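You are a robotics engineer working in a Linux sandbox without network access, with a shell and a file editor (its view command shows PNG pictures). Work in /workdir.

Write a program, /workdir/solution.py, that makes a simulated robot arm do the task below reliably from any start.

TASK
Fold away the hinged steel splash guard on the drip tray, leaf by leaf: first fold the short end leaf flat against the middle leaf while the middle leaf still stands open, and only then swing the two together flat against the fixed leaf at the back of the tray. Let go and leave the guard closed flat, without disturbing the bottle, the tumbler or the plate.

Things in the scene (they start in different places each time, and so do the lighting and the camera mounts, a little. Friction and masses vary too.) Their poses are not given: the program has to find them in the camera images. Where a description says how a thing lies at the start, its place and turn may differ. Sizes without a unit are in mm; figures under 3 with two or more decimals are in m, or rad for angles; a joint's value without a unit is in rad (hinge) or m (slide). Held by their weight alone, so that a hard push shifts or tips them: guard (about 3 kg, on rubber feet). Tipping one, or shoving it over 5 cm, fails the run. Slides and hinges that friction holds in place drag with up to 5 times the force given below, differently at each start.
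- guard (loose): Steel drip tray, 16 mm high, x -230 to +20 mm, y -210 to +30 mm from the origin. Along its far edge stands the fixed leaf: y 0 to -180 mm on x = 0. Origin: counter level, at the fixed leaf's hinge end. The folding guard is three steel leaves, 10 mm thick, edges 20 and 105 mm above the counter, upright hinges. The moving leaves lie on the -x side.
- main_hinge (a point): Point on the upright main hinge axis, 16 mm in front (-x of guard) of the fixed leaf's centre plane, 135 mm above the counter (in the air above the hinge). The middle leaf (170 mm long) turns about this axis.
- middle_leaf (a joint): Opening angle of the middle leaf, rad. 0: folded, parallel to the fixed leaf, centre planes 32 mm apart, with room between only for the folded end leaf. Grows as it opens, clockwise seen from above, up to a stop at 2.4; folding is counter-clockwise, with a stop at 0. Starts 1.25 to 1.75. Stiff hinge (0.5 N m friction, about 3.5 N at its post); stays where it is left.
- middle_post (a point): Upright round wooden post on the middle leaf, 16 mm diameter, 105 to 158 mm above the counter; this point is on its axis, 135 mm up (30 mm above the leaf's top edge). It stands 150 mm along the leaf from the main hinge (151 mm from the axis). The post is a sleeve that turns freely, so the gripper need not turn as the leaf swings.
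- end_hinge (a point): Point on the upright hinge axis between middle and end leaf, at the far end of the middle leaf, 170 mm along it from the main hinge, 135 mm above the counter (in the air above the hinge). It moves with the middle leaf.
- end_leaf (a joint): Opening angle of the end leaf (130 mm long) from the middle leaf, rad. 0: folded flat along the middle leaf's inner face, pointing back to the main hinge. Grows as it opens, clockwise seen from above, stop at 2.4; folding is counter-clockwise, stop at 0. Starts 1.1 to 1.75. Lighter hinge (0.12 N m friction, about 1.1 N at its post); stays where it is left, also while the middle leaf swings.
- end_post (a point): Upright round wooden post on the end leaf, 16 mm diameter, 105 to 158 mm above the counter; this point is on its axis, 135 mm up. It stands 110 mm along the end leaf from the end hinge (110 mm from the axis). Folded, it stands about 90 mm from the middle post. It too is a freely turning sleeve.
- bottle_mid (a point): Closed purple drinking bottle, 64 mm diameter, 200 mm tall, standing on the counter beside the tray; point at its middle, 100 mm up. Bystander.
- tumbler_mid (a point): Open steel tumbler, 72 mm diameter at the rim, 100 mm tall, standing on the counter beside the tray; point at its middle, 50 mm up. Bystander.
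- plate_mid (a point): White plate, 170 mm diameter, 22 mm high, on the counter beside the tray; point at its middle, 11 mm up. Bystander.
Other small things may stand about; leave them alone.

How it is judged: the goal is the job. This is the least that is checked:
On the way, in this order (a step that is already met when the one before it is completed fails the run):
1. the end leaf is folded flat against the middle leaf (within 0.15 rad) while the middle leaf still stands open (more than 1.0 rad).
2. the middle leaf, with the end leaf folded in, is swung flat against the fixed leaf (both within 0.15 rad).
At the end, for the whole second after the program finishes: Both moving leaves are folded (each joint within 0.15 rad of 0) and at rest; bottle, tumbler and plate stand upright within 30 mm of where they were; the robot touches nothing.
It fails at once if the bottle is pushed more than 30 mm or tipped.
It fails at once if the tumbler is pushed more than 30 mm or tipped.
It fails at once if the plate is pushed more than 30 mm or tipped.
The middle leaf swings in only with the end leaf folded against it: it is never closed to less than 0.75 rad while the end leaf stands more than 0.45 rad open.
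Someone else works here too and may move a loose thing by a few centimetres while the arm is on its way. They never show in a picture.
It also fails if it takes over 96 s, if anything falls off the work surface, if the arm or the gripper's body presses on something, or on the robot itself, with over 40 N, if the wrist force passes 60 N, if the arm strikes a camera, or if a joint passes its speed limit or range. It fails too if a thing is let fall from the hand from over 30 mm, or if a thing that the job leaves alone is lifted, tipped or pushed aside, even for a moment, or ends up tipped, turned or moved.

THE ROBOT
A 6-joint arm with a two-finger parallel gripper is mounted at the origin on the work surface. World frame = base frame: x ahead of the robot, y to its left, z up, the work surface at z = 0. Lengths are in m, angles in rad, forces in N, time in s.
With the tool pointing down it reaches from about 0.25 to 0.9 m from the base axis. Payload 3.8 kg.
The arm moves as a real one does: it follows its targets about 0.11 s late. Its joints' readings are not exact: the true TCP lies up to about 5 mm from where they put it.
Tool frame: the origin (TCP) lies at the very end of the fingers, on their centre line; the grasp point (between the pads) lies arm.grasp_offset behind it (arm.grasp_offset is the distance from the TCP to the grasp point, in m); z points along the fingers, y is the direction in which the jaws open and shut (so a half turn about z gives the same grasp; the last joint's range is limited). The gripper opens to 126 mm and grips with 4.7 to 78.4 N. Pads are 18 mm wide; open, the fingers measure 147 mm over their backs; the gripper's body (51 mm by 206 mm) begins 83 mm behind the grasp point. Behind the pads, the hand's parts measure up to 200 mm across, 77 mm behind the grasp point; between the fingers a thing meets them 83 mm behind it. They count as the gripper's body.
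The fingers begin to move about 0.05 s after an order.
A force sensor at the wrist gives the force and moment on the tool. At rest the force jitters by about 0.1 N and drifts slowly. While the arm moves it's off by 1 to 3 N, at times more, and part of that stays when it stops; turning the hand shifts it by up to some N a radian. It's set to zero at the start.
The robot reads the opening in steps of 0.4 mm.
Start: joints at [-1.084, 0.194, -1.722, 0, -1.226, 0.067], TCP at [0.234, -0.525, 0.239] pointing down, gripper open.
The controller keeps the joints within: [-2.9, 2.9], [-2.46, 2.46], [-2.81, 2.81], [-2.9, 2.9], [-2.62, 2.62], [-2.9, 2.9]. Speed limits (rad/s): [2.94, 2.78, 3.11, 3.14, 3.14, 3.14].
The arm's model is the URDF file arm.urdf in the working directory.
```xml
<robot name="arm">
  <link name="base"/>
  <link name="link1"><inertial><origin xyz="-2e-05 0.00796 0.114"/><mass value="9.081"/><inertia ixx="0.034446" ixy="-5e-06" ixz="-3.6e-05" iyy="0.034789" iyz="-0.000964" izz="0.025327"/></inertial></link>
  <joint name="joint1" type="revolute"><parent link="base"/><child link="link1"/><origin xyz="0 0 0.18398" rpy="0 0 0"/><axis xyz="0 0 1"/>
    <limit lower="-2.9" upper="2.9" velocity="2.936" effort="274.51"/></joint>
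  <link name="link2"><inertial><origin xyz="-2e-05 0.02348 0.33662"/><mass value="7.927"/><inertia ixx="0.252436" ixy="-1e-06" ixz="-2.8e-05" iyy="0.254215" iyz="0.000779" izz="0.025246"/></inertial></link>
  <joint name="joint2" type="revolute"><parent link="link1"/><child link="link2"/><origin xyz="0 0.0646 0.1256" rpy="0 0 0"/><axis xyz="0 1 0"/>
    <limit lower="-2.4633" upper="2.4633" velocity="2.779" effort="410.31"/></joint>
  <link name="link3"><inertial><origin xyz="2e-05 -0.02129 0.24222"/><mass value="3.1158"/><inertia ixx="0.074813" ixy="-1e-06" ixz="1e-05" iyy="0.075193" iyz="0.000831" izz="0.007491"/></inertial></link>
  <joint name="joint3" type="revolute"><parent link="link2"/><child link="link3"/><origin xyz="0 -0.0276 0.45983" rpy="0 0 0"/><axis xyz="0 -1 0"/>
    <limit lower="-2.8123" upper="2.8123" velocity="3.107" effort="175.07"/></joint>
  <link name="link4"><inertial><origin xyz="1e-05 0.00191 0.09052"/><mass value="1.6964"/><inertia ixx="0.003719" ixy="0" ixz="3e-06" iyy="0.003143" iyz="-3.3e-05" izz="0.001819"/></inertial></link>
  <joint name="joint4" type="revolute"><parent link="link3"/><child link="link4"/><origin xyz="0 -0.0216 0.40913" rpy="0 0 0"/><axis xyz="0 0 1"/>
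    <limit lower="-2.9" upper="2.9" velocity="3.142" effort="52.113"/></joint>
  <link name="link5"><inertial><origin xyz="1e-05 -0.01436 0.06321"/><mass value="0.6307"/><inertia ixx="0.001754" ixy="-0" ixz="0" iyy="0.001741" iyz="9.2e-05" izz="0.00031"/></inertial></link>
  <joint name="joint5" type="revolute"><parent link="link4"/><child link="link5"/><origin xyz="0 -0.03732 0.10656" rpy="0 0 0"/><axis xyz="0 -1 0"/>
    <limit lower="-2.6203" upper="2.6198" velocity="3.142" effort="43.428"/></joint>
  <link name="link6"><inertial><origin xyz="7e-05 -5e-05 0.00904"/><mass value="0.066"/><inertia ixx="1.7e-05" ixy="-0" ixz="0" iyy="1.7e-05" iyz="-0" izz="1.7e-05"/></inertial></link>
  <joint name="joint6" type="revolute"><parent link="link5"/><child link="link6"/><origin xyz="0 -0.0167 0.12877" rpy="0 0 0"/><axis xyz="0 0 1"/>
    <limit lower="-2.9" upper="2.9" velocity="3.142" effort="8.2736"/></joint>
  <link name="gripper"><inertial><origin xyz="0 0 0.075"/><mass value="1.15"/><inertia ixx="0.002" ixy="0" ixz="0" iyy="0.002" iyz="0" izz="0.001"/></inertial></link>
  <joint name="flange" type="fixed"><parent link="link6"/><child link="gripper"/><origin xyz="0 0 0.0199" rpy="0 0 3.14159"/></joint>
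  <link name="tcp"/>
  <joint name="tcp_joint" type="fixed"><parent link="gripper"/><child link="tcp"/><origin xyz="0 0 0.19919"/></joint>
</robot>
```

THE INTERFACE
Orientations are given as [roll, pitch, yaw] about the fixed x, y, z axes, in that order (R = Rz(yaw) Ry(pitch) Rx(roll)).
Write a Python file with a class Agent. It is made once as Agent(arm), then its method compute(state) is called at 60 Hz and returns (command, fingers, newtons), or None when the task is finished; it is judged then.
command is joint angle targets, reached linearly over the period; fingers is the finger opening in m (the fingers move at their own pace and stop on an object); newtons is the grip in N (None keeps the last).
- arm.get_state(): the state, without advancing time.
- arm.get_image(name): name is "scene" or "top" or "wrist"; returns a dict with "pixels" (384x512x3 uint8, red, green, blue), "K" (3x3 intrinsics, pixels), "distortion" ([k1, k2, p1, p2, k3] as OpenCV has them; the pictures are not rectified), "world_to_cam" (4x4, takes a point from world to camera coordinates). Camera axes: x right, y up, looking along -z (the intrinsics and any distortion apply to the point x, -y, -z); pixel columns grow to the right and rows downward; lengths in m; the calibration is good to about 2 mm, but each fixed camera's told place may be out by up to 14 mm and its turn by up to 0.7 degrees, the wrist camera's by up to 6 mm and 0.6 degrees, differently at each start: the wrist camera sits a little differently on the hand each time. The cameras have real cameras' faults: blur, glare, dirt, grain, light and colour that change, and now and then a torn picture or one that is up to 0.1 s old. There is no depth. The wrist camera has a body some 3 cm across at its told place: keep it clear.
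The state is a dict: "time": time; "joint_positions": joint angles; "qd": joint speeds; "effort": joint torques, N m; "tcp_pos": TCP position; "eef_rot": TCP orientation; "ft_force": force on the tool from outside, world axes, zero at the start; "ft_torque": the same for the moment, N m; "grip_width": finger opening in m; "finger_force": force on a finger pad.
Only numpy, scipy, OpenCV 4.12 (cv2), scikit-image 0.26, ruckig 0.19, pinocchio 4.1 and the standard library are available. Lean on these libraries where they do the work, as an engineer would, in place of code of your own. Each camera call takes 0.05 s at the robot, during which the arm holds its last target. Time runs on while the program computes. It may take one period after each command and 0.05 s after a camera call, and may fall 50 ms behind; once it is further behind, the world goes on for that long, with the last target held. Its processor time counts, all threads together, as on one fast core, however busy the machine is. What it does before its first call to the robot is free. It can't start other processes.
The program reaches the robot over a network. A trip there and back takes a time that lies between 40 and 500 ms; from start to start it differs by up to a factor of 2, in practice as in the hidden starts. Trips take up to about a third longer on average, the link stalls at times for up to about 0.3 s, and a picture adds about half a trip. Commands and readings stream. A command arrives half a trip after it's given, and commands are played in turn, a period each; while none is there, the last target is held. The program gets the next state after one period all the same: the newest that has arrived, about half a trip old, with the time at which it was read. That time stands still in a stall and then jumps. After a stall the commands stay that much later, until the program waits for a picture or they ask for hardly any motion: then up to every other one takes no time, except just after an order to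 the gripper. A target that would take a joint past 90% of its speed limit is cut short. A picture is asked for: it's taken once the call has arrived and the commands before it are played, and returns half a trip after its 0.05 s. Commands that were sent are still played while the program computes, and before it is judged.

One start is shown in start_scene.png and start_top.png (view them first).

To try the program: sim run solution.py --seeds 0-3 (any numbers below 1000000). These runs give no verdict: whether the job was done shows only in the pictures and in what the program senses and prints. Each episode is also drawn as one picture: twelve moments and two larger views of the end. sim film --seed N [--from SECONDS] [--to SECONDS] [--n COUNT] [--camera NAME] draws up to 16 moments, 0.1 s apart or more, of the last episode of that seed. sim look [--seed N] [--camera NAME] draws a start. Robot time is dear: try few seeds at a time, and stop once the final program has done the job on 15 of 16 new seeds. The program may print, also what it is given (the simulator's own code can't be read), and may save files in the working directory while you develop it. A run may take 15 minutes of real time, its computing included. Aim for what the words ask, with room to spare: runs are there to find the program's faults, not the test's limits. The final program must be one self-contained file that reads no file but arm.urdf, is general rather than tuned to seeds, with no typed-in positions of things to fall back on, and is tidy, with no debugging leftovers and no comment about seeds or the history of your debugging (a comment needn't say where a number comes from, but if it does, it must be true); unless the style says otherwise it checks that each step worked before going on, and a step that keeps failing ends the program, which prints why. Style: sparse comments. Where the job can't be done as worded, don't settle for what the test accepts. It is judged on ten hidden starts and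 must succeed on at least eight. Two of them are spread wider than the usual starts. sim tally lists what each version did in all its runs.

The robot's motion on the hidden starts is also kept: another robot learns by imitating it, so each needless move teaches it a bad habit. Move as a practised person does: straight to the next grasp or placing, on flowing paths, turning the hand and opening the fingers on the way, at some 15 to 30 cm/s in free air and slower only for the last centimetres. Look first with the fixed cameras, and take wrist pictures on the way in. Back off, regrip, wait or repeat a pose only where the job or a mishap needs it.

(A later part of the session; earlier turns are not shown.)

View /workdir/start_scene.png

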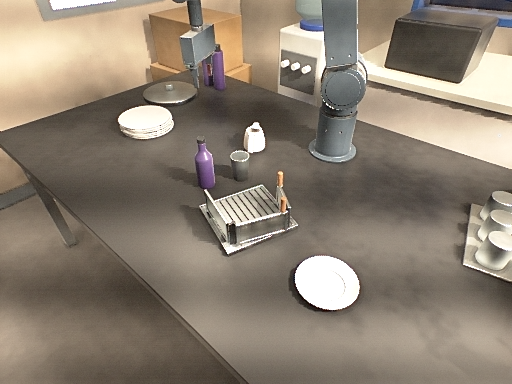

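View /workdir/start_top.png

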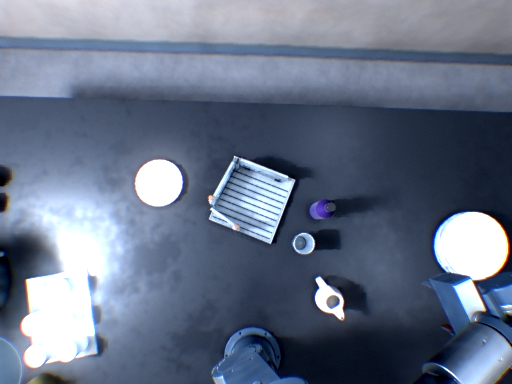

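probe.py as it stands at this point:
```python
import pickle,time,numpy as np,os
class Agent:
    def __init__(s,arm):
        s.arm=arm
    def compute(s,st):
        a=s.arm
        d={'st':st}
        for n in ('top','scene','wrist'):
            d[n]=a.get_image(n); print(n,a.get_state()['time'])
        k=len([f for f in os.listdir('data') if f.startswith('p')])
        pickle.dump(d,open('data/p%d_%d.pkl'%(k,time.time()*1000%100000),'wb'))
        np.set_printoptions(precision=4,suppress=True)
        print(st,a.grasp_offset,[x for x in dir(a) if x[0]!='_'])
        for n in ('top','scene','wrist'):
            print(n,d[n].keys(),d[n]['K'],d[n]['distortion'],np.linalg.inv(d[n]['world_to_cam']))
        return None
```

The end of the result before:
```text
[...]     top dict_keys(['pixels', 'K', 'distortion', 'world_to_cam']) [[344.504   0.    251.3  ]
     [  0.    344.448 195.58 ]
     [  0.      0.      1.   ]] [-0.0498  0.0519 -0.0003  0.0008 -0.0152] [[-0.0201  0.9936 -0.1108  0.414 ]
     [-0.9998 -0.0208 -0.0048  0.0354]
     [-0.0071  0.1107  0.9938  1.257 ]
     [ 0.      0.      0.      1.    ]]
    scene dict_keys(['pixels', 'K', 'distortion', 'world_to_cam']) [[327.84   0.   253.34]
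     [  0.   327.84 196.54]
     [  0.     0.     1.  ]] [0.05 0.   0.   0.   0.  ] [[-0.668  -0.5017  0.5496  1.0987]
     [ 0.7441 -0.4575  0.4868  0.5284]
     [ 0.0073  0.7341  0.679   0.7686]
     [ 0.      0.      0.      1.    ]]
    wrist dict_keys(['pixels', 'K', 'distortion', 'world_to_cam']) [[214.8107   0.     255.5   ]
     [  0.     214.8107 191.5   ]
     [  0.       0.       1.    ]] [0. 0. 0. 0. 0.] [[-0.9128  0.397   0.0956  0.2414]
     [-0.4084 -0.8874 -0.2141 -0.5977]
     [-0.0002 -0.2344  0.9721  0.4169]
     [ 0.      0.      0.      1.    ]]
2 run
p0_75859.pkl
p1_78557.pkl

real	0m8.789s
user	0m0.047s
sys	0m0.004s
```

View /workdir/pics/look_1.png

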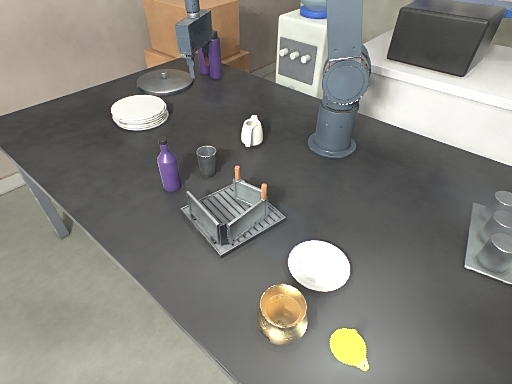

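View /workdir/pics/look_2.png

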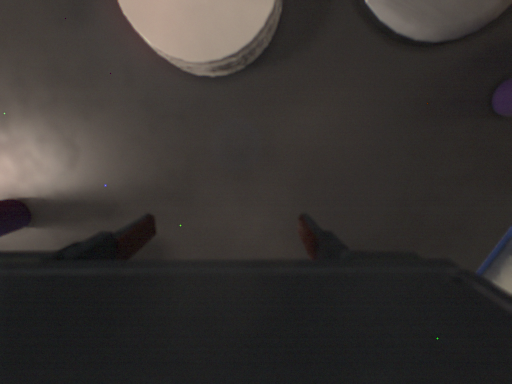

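```bash
cd /workdir; sed -i "s/for n in ('top','scene','wrist'):/for n in ('top','scene'):/; /print(st/d; s/print(n,d\[n\].*/pass/" probe.py; sim run probe.py --seeds 2-15 | grep -E "seed|top|scene" | paste - - -; cat > mont.py <<'E'
import pickle,glob,cv2,numpy as np,re
fs=sorted(glob.glob('data/p*.pkl'),key=lambda f:int(re.findall(r'p(\d+)_',f)[0]))
D=[pickle.load(open(f,'rb')) for f in fs]
if __name__=='__main__':
  for n,sl in(('top',np.s_[90:310,130:380]),('scene',np.s_[110:330,130:380])):
    t=[cv2.resize(d[n]['pixels'][sl][...,::-1],None,fx=2,fy=2,interpolation=cv2.INTER_CUBIC) for d in D]
    cv2.imwrite('/tmp/%s.png'%n,np.vstack([np.hstack(t[i:i+4]) for i in range(0,16,4)]))
E
python mont.py
```

View /tmp/top.png

View /tmp/scene.png

```text
seed 2: ran (1.98 s)	    top 0.2417	    scene 0.5917
seed 3: ran (2.02 s)	    top 0.2667	    scene 0.625
seed 4: ran (2.41 s)	    top 0.4	    scene 0.95
seed 5: ran (1.97 s)	    top 0.225	    scene 0.5833
seed 6: ran (2.13 s)	    top 0.2917	    scene 0.7
seed 7: ran (2.07 s)	    top 0.2667	    scene 0.6417
seed 8: ran (2.21 s)	    top 0.3083	    scene 0.775
seed 9: ran (2.39 s)	    top 0.375	    scene 0.9167
seed 10: ran (2.3 s)	    top 0.3583	    scene 0.8333
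seed 11: ran (2.19 s)	    top 0.2917	    scene 0.7667
seed 12: ran (2.28 s)	    top 0.3417	    scene 0.8
seed 13: ran (2.13 s)	    top 0.3	    scene 0.7167
seed 14: ran (2.39 s)	    top 0.3917	    scene 0.9333
seed 15: ran (2.19 s)	    top 0.3083	    scene 0.775
```

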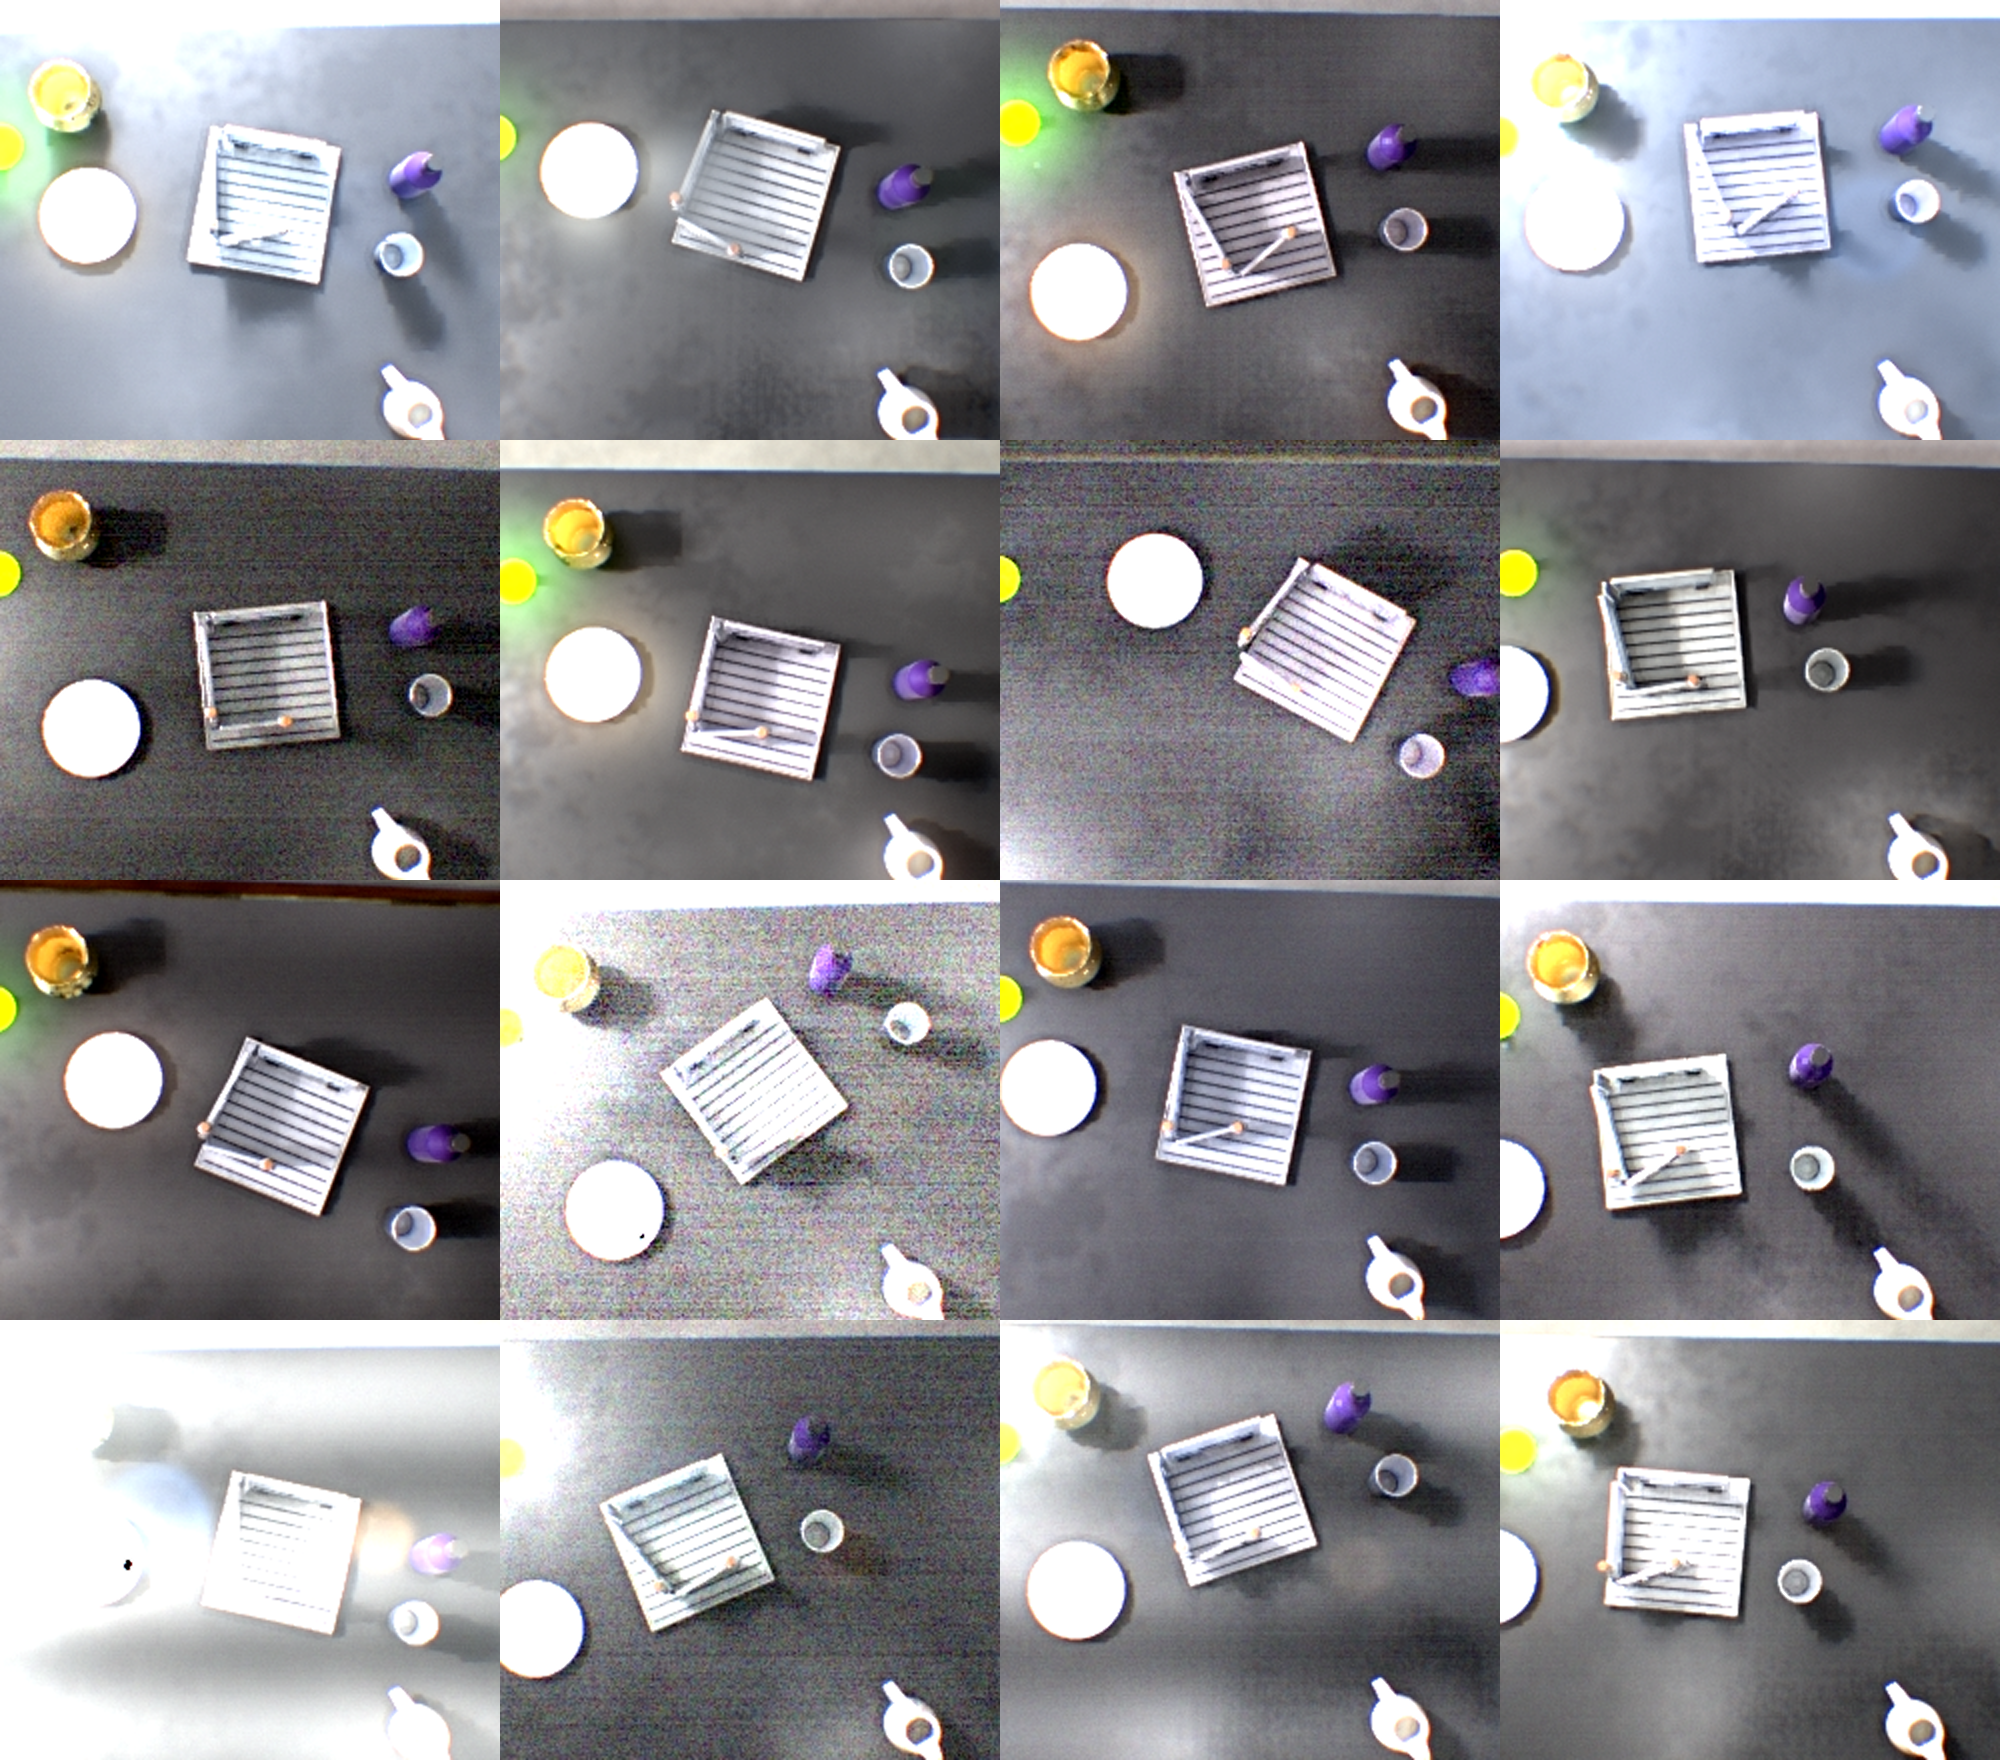

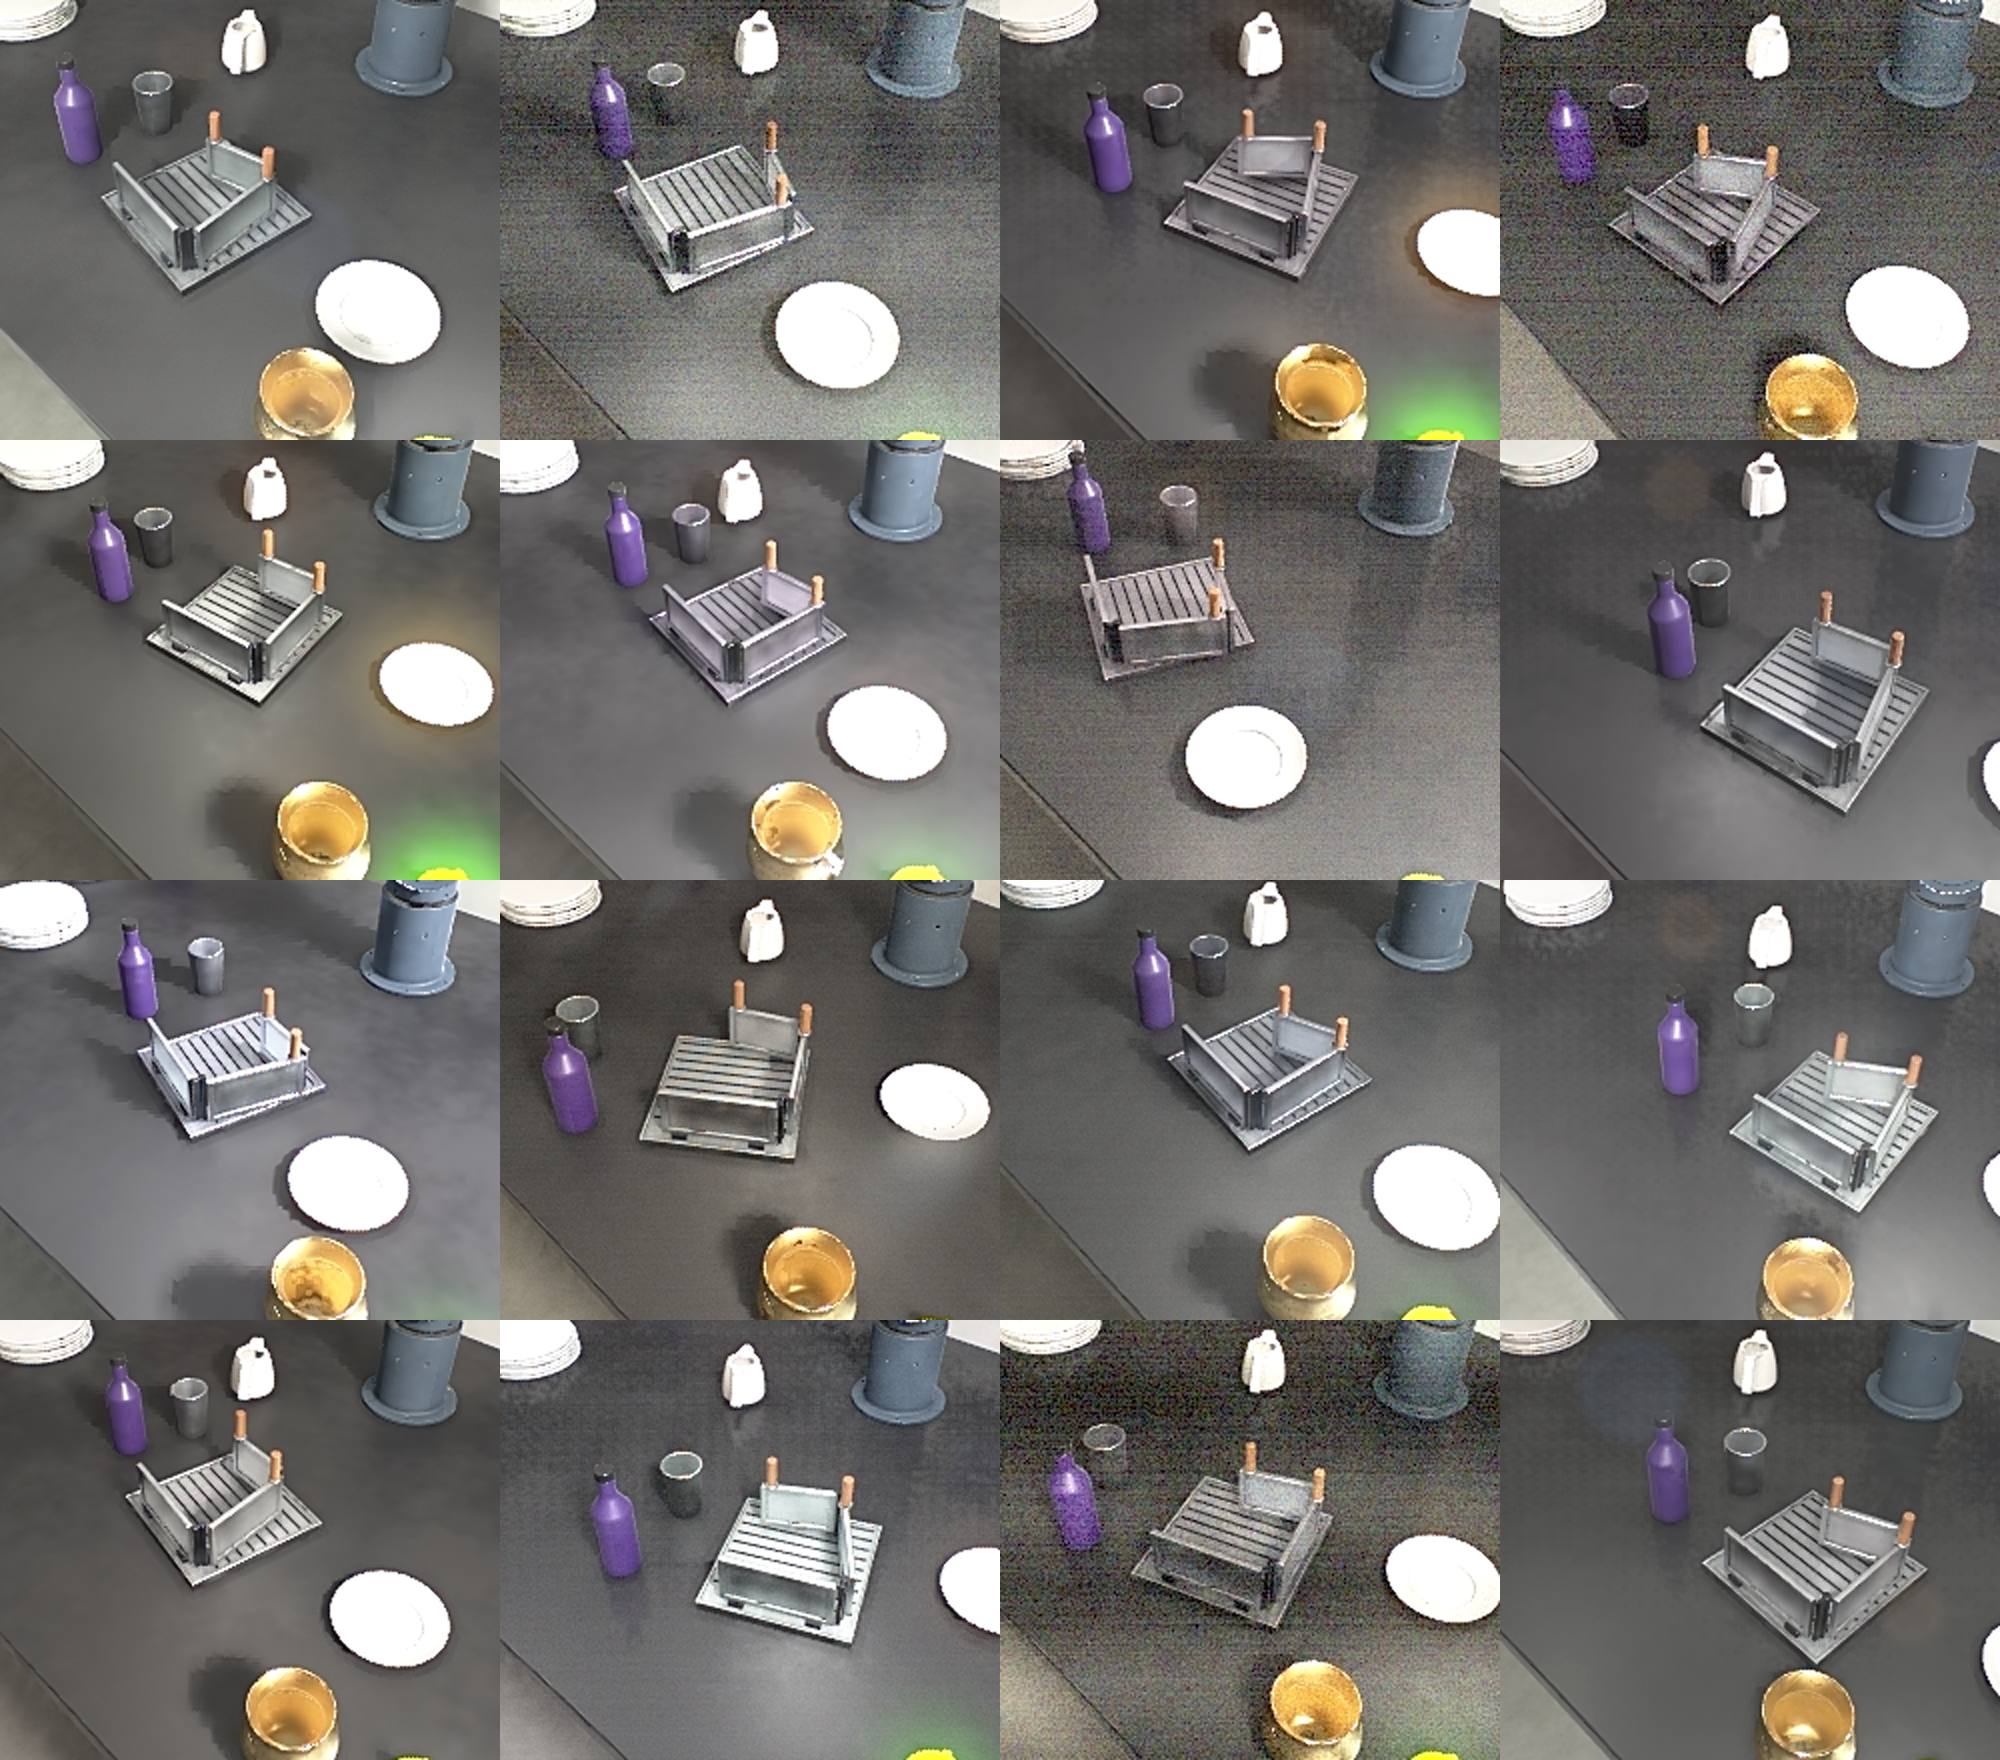

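```bash
cd /workdir; cat > probe2.py <<'E'
import pickle,time,os,numpy as np,cv2,pinocchio as pin
from scipy.spatial.transform import Rotation as Rot
from scipy import ndimage as ni
np.set_printoptions(precision=4,suppress=True)
def back(im,uv,z):
    T=np.linalg.inv(im['world_to_cam'])
    n=cv2.undistortPoints(np.float64(uv).reshape(-1,1,2),np.array(im['K']),np.array(im['distortion'])).reshape(-1,2)
    d=np.c_[n[:,0],-n[:,1],-np.ones(len(n))]@T[:3,:3].T
    return T[:3,3]+d*((z-T[2,3])/d[:,2:])
def posts(im):
    p=cv2.GaussianBlur(np.float32(im['pixels']),(0,0),1)
    o=np.minimum(p[...,0]-p[...,1],2*(p[...,1]-p[...,2]))
    c=cv2.blur(o,(3,11)); r=c-np.maximum(np.maximum(np.roll(c,7,1),np.roll(c,-7,1)),0)
    v,u=np.nonzero((r==ni.maximum_filter(r,(15,9)))&(r>10))
    P=back(im,np.c_[u,v],.132); k=(P[:,0]>.25)&(P[:,0]<.7)&(abs(P[:,1])<.3)
    i=np.argsort(-r[v,u][k])[:2]; P=P[k][i]
    return P[np.argsort(P[:,1])]
class Agent:
    def __init__(s,arm):
        s.arm=arm; s.m=pin.buildModelFromUrdf('arm.urdf'); s.d=s.m.createData(); s.f=s.m.getFrameId('tcp'); s.g=None; s.w=.126; s.log=[]
    def ik(s,p):
        T=pin.SE3(Rot.from_euler('xyz',[np.pi,0,p[3]]).as_matrix(),p[:3].copy()); q=s.q.copy()
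        for _ in range(4):
            pin.framesForwardKinematics(s.m,s.d,q); e=pin.log(s.d.oMf[s.f].actInv(T)).vector
            q+=np.linalg.solve(pin.computeFrameJacobian(s.m,s.d,q,s.f),e)
        s.q=q; s.p=p; return q,s.w,20
    def go(s,p,T):
        a=s.p.copy(); p=np.array(p,float)
        for t in np.linspace(0,1,int(T*60)): yield s.ik(a+(p-a)*t**3*(10-15*t+6*t*t))
        for _ in range(15): yield s.ik(p)
    def snap(s,n):
        im=s.arm.get_image(n); im['name']=n; im['st']=s.arm.get_state(); im['cmd']=s.p; s.log.append(im); return im
    def run(s):
        s.q=s.st['joint_positions'].copy(); s.p=np.r_[s.st['tcp_pos'],s.st['eef_rot'][2]]
        s.snap('top'); s.snap('wrist'); e,m=posts(s.snap('scene')); print(e,m)
        yaw=np.arctan2(*(e-m)[1::-1])-.15; s.w=.06
        yield from s.go([e[0],e[1],.30,yaw],2.5); s.snap('wrist')
        yield from s.go([e[0],e[1],.23,yaw],.8); s.snap('wrist'); s.snap('scene'); s.snap('top')
        yield from s.go([e[0],e[1],.18,yaw],.8); s.snap('wrist')
        s.w=.02
        yield from s.go([e[0]+.06,e[1]+.08,.18,yaw+1.5],1.5); s.snap('wrist')
        pickle.dump(s.log,open('data/w%d.pkl'%len([f for f in os.listdir('data') if f[0]=='w']),'wb'))
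    def compute(s,st):
        s.st=st
        if s.g is None: s.g=s.run()
        return next(s.g,None)
E
python -c "
from mont import D
from probe2 import *
for d in D: print(posts(d['scene']).ravel())"; sim run probe2.py --seeds 0-2; python -c "
import pickle,cv2,numpy as np
R=[]
for i in range(3):
    L=pickle.load(open('data/w%d.pkl'%i,'rb')); R.append(np.hstack([x['pixels'][...,::-1] for x in L if x['name']=='wrist'][1:]))
cv2.imwrite('/tmp/z.png',np.vstack(R))"
```

View /tmp/z.png

```text
[ 0.534  -0.0405  0.132   0.5415  0.0763  0.132 ]
[0.465  0.0244 0.132  0.5495 0.1161 0.132 ]
[ 0.5017 -0.0263  0.132   0.4472  0.0788  0.132 ]
[ 0.5761 -0.0731  0.132   0.5361  0.0384  0.132 ]
[ 0.4429 -0.0291  0.132   0.4508  0.0884  0.132 ]
[ 0.4057 -0.0061  0.132   0.4268  0.1085  0.132 ]
[ 0.4989 -0.0716  0.132   0.5934  0.0137  0.132 ]
[0.4765 0.1274 0.132  0.477  0.2516 0.132 ]
[ 0.4411 -0.028   0.132   0.5008  0.0749  0.132 ]
[ 0.4798 -0.05    0.132   0.4494  0.0705  0.132 ]
[0.4675 0.0378 0.132  0.4691 0.1523 0.132 ]
[0.4592 0.1271 0.132  0.4252 0.2356 0.132 ]
[ 0.4369 -0.0787  0.132   0.4794  0.0393  0.132 ]
[0.4881 0.0528 0.132  0.4512 0.1723 0.132 ]
[0.5338 0.0155 0.132  0.5116 0.134  0.132 ]
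[0.4841 0.159  0.132  0.475  0.2717 0.132 ]
seed 0: ran (12.92 s)
  peaks (forces smoothed over 0.04 s; joint_speed as a share of its limit): {'wrist_N': 1.25, 'joint_speed': 0.64}
  printed:
    [0.4673 0.0221 0.132 ] [0.5527 0.1189 0.132 ]
seed 1: ran (11.15 s)
  peaks (forces smoothed over 0.04 s; joint_speed as a share of its limit): {'wrist_N': 1.35, 'joint_speed': 0.54}
  printed:
    [ 0.534  -0.0405  0.132 ] [0.5415 0.0763 0.132 ]
seed 2: ran (11.07 s)
  peaks (forces smoothed over 0.04 s; joint_speed as a share of its limit): {'wrist_N': 1.35, 'joint_speed': 0.54}
  printed:
    [ 0.4429 -0.0291  0.132 ] [0.4508 0.0884 0.132 ]
seed 0 drawn, picture: /workdir/pics/film_19_0.png
seed 1 drawn, picture: /workdir/pics/film_19_1.png
seed 2 drawn, picture: /workdir/pics/film_19_2.png
3 run
```

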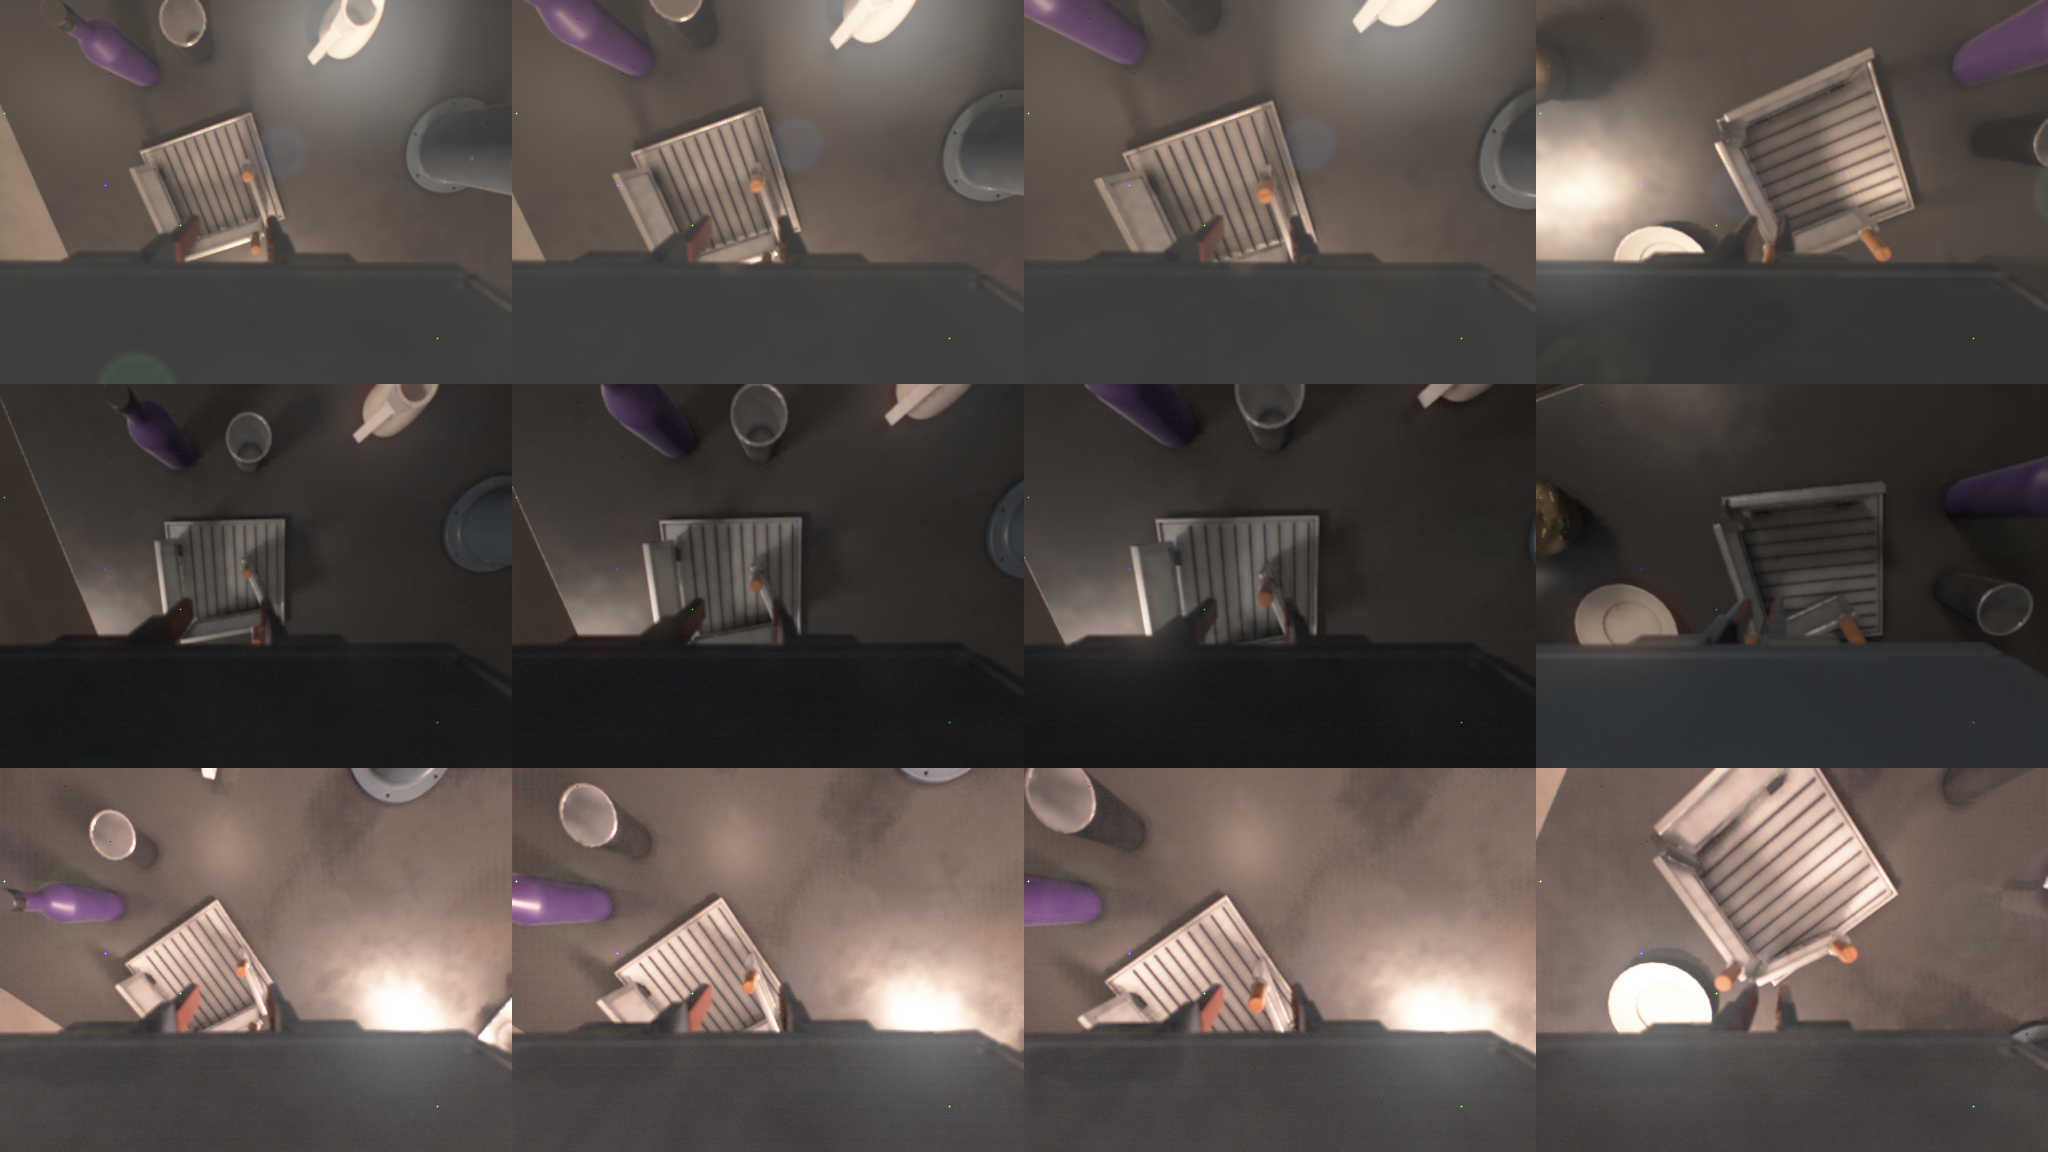

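```bash
cd /workdir; python -c "
import pickle,cv2,numpy as np
W=[[x['pixels'][...,::-1] for x in pickle.load(open('data/w%d.pkl'%i,'rb')) if x['name']=='wrist'] for i in range(3)]
z=lambda a:cv2.resize(a,None,fx=4,fy=4,interpolation=cv2.INTER_CUBIC)
cv2.imwrite('/tmp/z.png',np.vstack([np.hstack([z(W[0][4][40:280,160:400]),z(W[2][4][20:260,110:350])]),np.hstack([z(W[0][3][60:300,60:300]),z(W[2][3][60:300,60:300])])]))"
```

View /tmp/z.png

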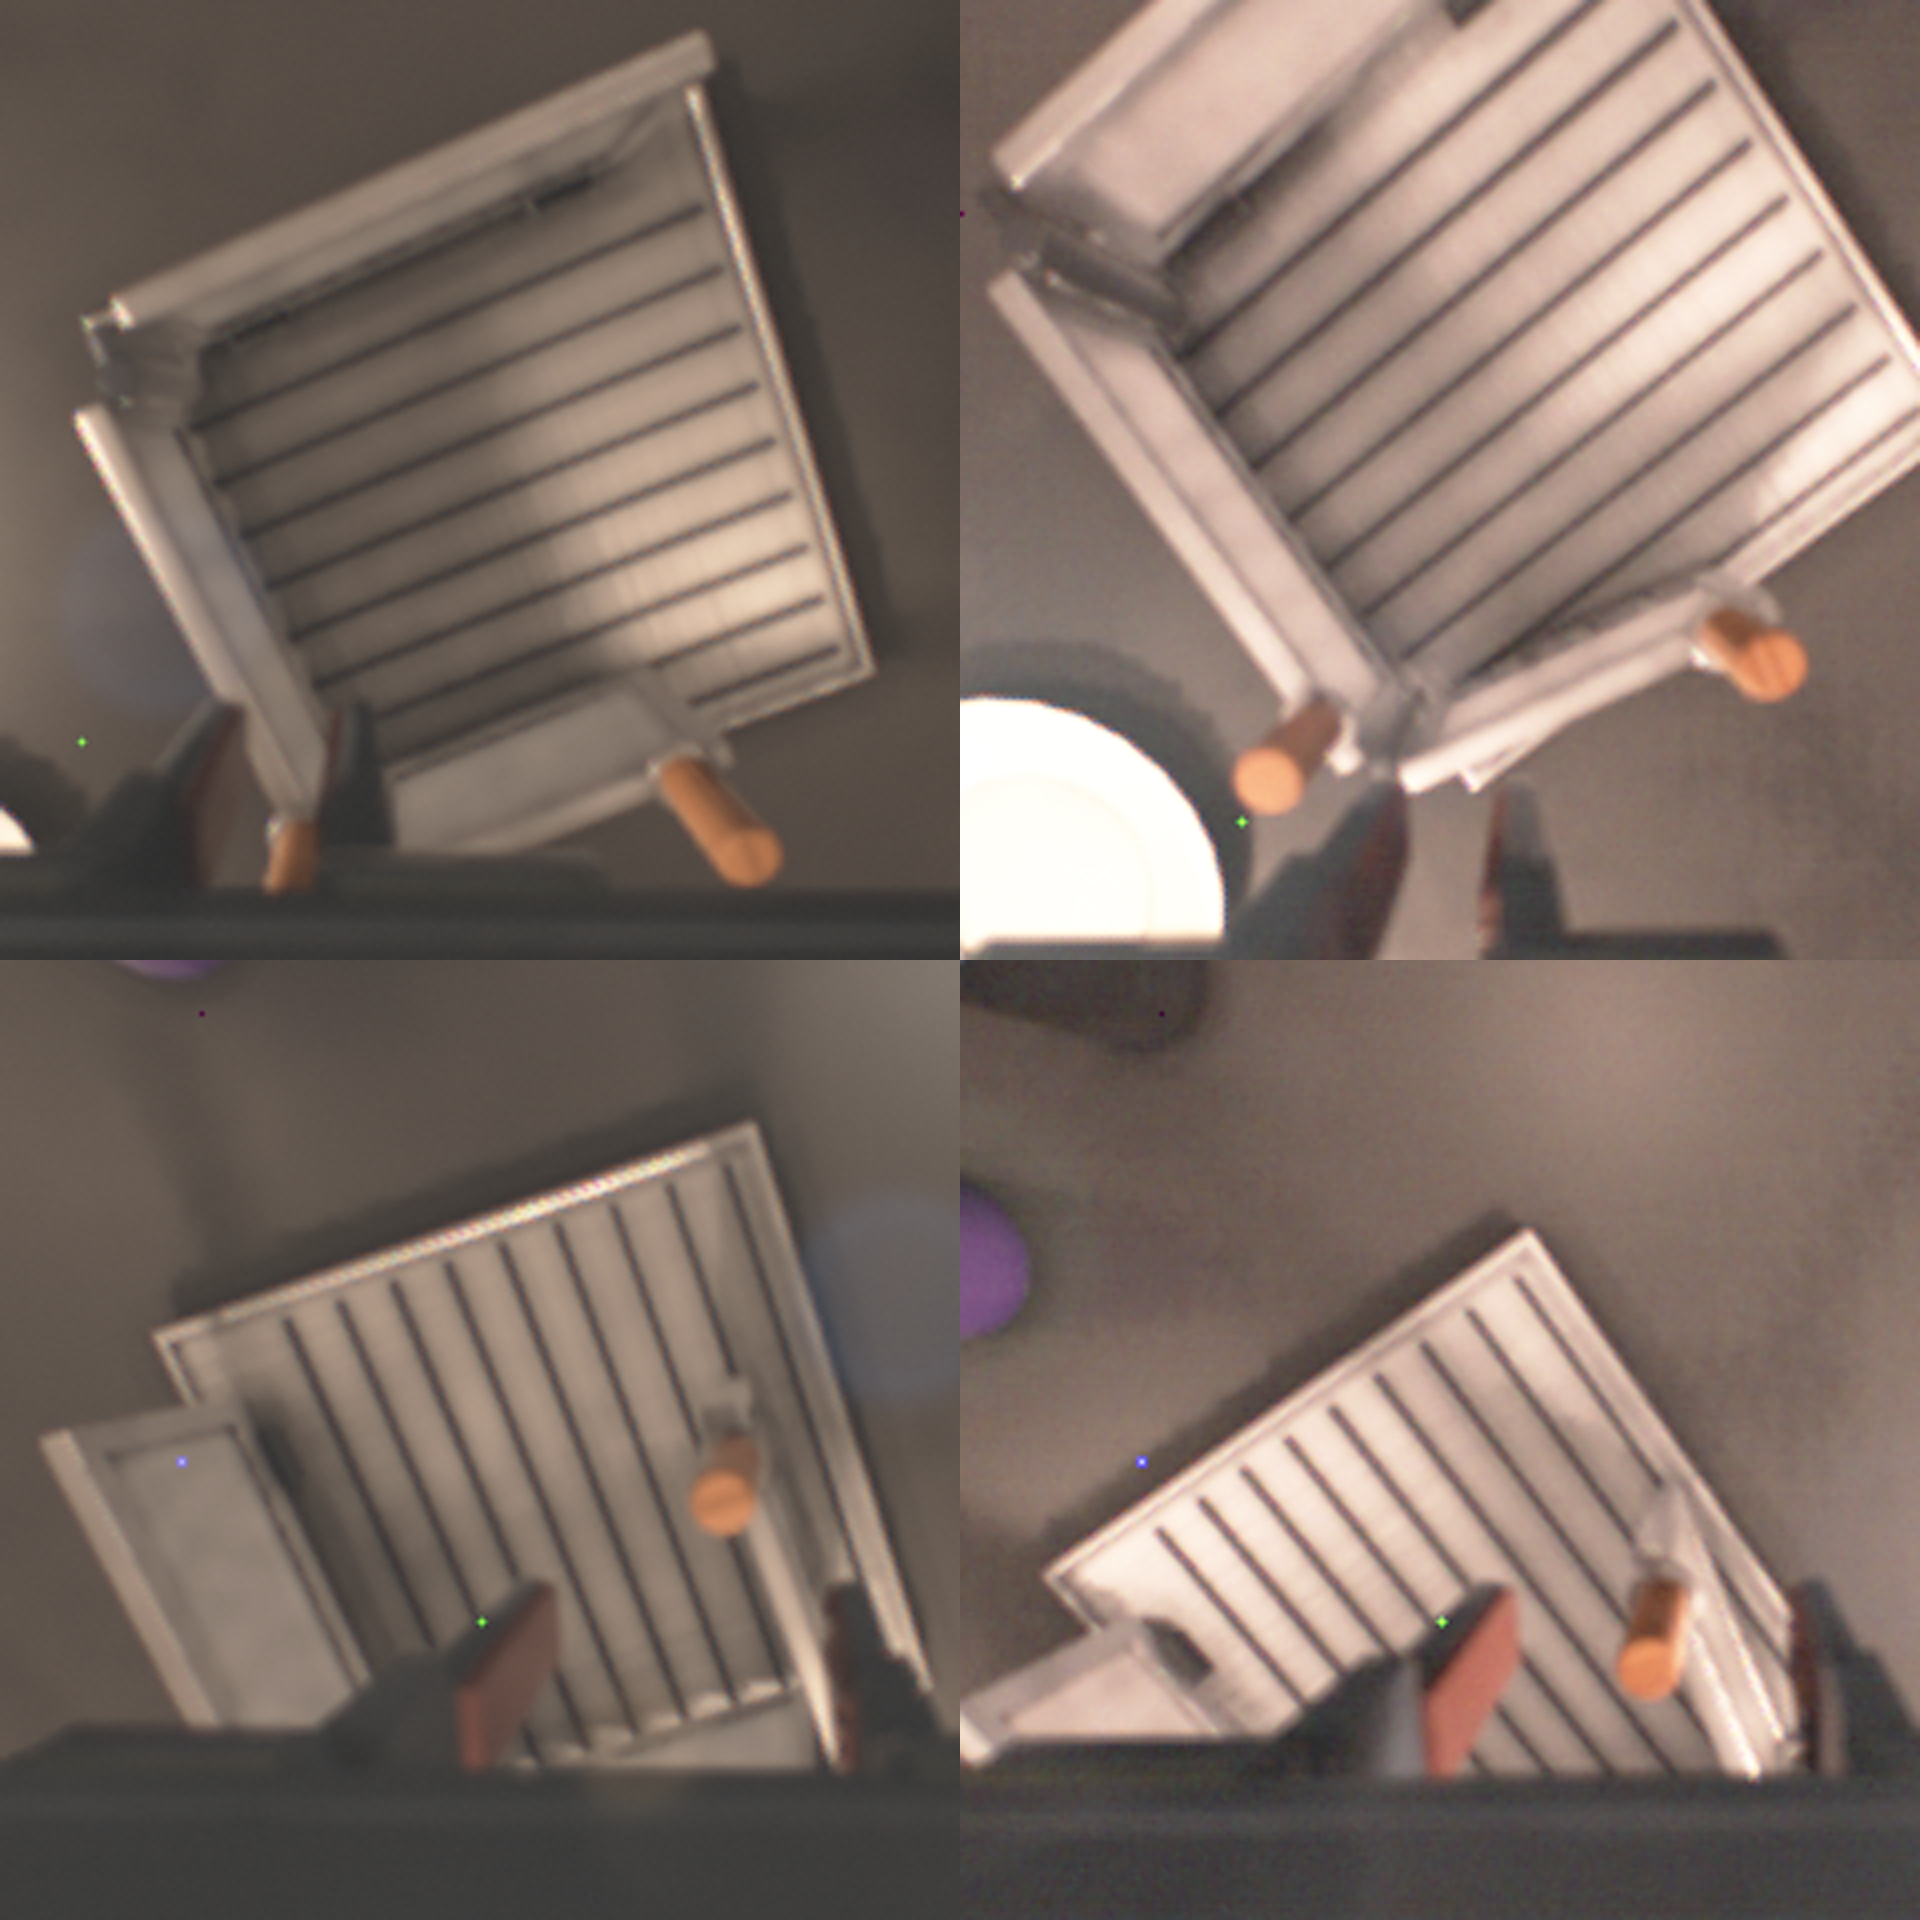

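```bash
cd /workdir; cat > t.py <<'E'
from probe2 import *
W=[[x for x in pickle.load(open('data/w%d.pkl'%i,'rb')) if x['name']=='wrist'] for i in range(3)]
def f(im,pts,o,z=.016): return back(im,(np.array(pts,float)+.5)/4-.5+o,z)[:,:2]
for im,pts,o in((W[0][3],[(153,375),(755,161),(287,358),(340,341),(394,322),(447,303),(502,283),(557,264),(613,245),(670,225),(727,204)],(60,60)),(W[2][3],[(85,615),(570,268),(198,567),(240,538),(283,507),(327,477),(372,446),(417,414),(463,382),(510,349),(557,316)],(60,60))):
    P=f(im,pts,o); ex=(P[0]-P[1]); print(np.linalg.norm(ex)); ex/=np.linalg.norm(ex); ey=np.array([-ex[1],ex[0]])
    print(((P-(P[0]+P[1])/2)@np.c_[ex,ey]+[-.105,-.21]).T)
for w in W:
  for im in w:
    st=im['st']; T=np.eye(4); T[:3,:3]=Rot.from_euler('xyz',st['eef_rot']).as_matrix(); T[:3,3]=st['tcp_pos']
    M=np.linalg.inv(T)@np.linalg.inv(im['world_to_cam']); print(M[:3,3],Rot.from_matrix(M[:3,:3]).as_euler('xyz'),st['grip_width'],st['tcp_pos']-im['cmd'][:3],st['ft_force'])
  K=im['K']; 
  for x in(-.009,.009):
    for y in(-.03,.03):
      c=np.linalg.inv(M)@[x,y,0,1]; print((np.array([255.5+214.8*c[0]/-c[2],191.5-214.8*c[1]/-c[2]])-60+.5)*4+[0,960])
E
python t.py
```

```text
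0.2502117982452047
[[ 0.0201 -0.2301 -0.0328 -0.0553 -0.0783 -0.1007 -0.1237 -0.1464 -0.1692
  -0.1923 -0.2152]
 [-0.21   -0.21   -0.1994 -0.1988 -0.1988 -0.1989 -0.1991 -0.199  -0.1987
  -0.1987 -0.199 ]]
0.254057693536815
[[ 0.022  -0.232  -0.0319 -0.0548 -0.0783 -0.1014 -0.1247 -0.1478 -0.171
  -0.1942 -0.2171]
 [-0.21   -0.21   -0.1995 -0.1993 -0.1994 -0.199  -0.1988 -0.1988 -0.1986
  -0.1985 -0.1984]]
[ 0.0696  0.0231 -0.1796] [ 2.9071 -0.0003  1.5699] 0.12620699999999999 [-0. -0.  0.] [ 0.0445 -0.0869 -0.0049]
[ 0.0696  0.0233 -0.1795] [ 2.907  -0.0006  1.5699] 0.059882 [-0.0001 -0.0002 -0.0001] [-0.0491 -0.3622  0.0777]
[ 0.07    0.0232 -0.1796] [2.9073 0.0003 1.5709] 0.059882 [ 0.0002  0.0003 -0.0002] [-0.2806 -0.0984  0.3203]
[ 0.0696  0.0231 -0.1796] [ 2.9071 -0.0003  1.5699] 0.059882 [-0.0003  0.0003 -0.0005] [-0.294  -0.0866  0.2141]
[ 0.0696  0.0243 -0.1793] [ 2.9086 -0.001   1.5728] 0.020087 [ 0.0003 -0.0005 -0.0001] [-0.1782 -0.0805 -0.0815]
[ 543.1112 1644.708 ]
[ 810.7167 1644.3284]
[ 537.6387 1568.3318]
[ 811.1444 1567.9087]
[ 0.0696  0.0231 -0.1796] [ 2.9071 -0.0003  1.5699] 0.12620699999999999 [0. 0. 0.] [ 0.0062 -0.0202  0.0885]
[ 0.0696  0.0235 -0.1795] [ 2.907  -0.0008  1.5698] 0.059882 [-0.0001 -0.0002 -0.    ] [-0.3114  0.1222 -0.1111]
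[ 0.0698  0.0232 -0.1796] [2.9072 0.0002 1.5703] 0.059882 [ 0.      0.0004 -0.0005] [-0.3679 -0.0879  0.3702]
[ 0.0696  0.0231 -0.1796] [ 2.9071 -0.0003  1.5699] 0.059882 [ 0.0001  0.0004 -0.0002] [-0.6165  0.0194  0.17  ]
[ 0.0696  0.0241 -0.1793] [ 2.9075 -0.0005  1.5715] 0.020087 [-0.     -0.0004 -0.0002] [0.4692 0.5397 0.4112]
[ 543.4728 1643.4332]
[ 810.9886 1643.3007]
[ 538.087  1567.0811]
[ 811.5262 1566.9309]
[ 0.0696  0.0231 -0.1796] [ 2.9071 -0.0003  1.5699] 0.12620699999999999 [-0.  0. -0.] [-0.0459 -0.1208  0.0367]
[ 0.0699  0.0233 -0.1795] [ 2.9062 -0.0008  1.5698] 0.059882 [-0.0001 -0.0003 -0.0001] [ 0.6486 -1.0654 -0.0543]
[ 0.0696  0.0231 -0.1796] [ 2.9073 -0.0001  1.5699] 0.059882 [ 0.0001  0.0003 -0.0003] [ 0.7991 -0.6919 -0.1123]
[ 0.0696  0.0231 -0.1796] [ 2.9071 -0.0003  1.5699] 0.059882 [-0.0003  0.0002 -0.0005] [ 0.7701 -0.7574  0.2074]
[ 0.0705  0.0242 -0.1795] [ 2.9076 -0.0016  1.5728] 0.020087 [ 0.0001 -0.0003 -0.0001] [-0.4042 -0.0957 -0.3641]
[ 545.0472 1647.3795]
[ 811.91  1647.063]
[ 539.6093 1571.3065]
[ 812.3643 1570.9344]
```

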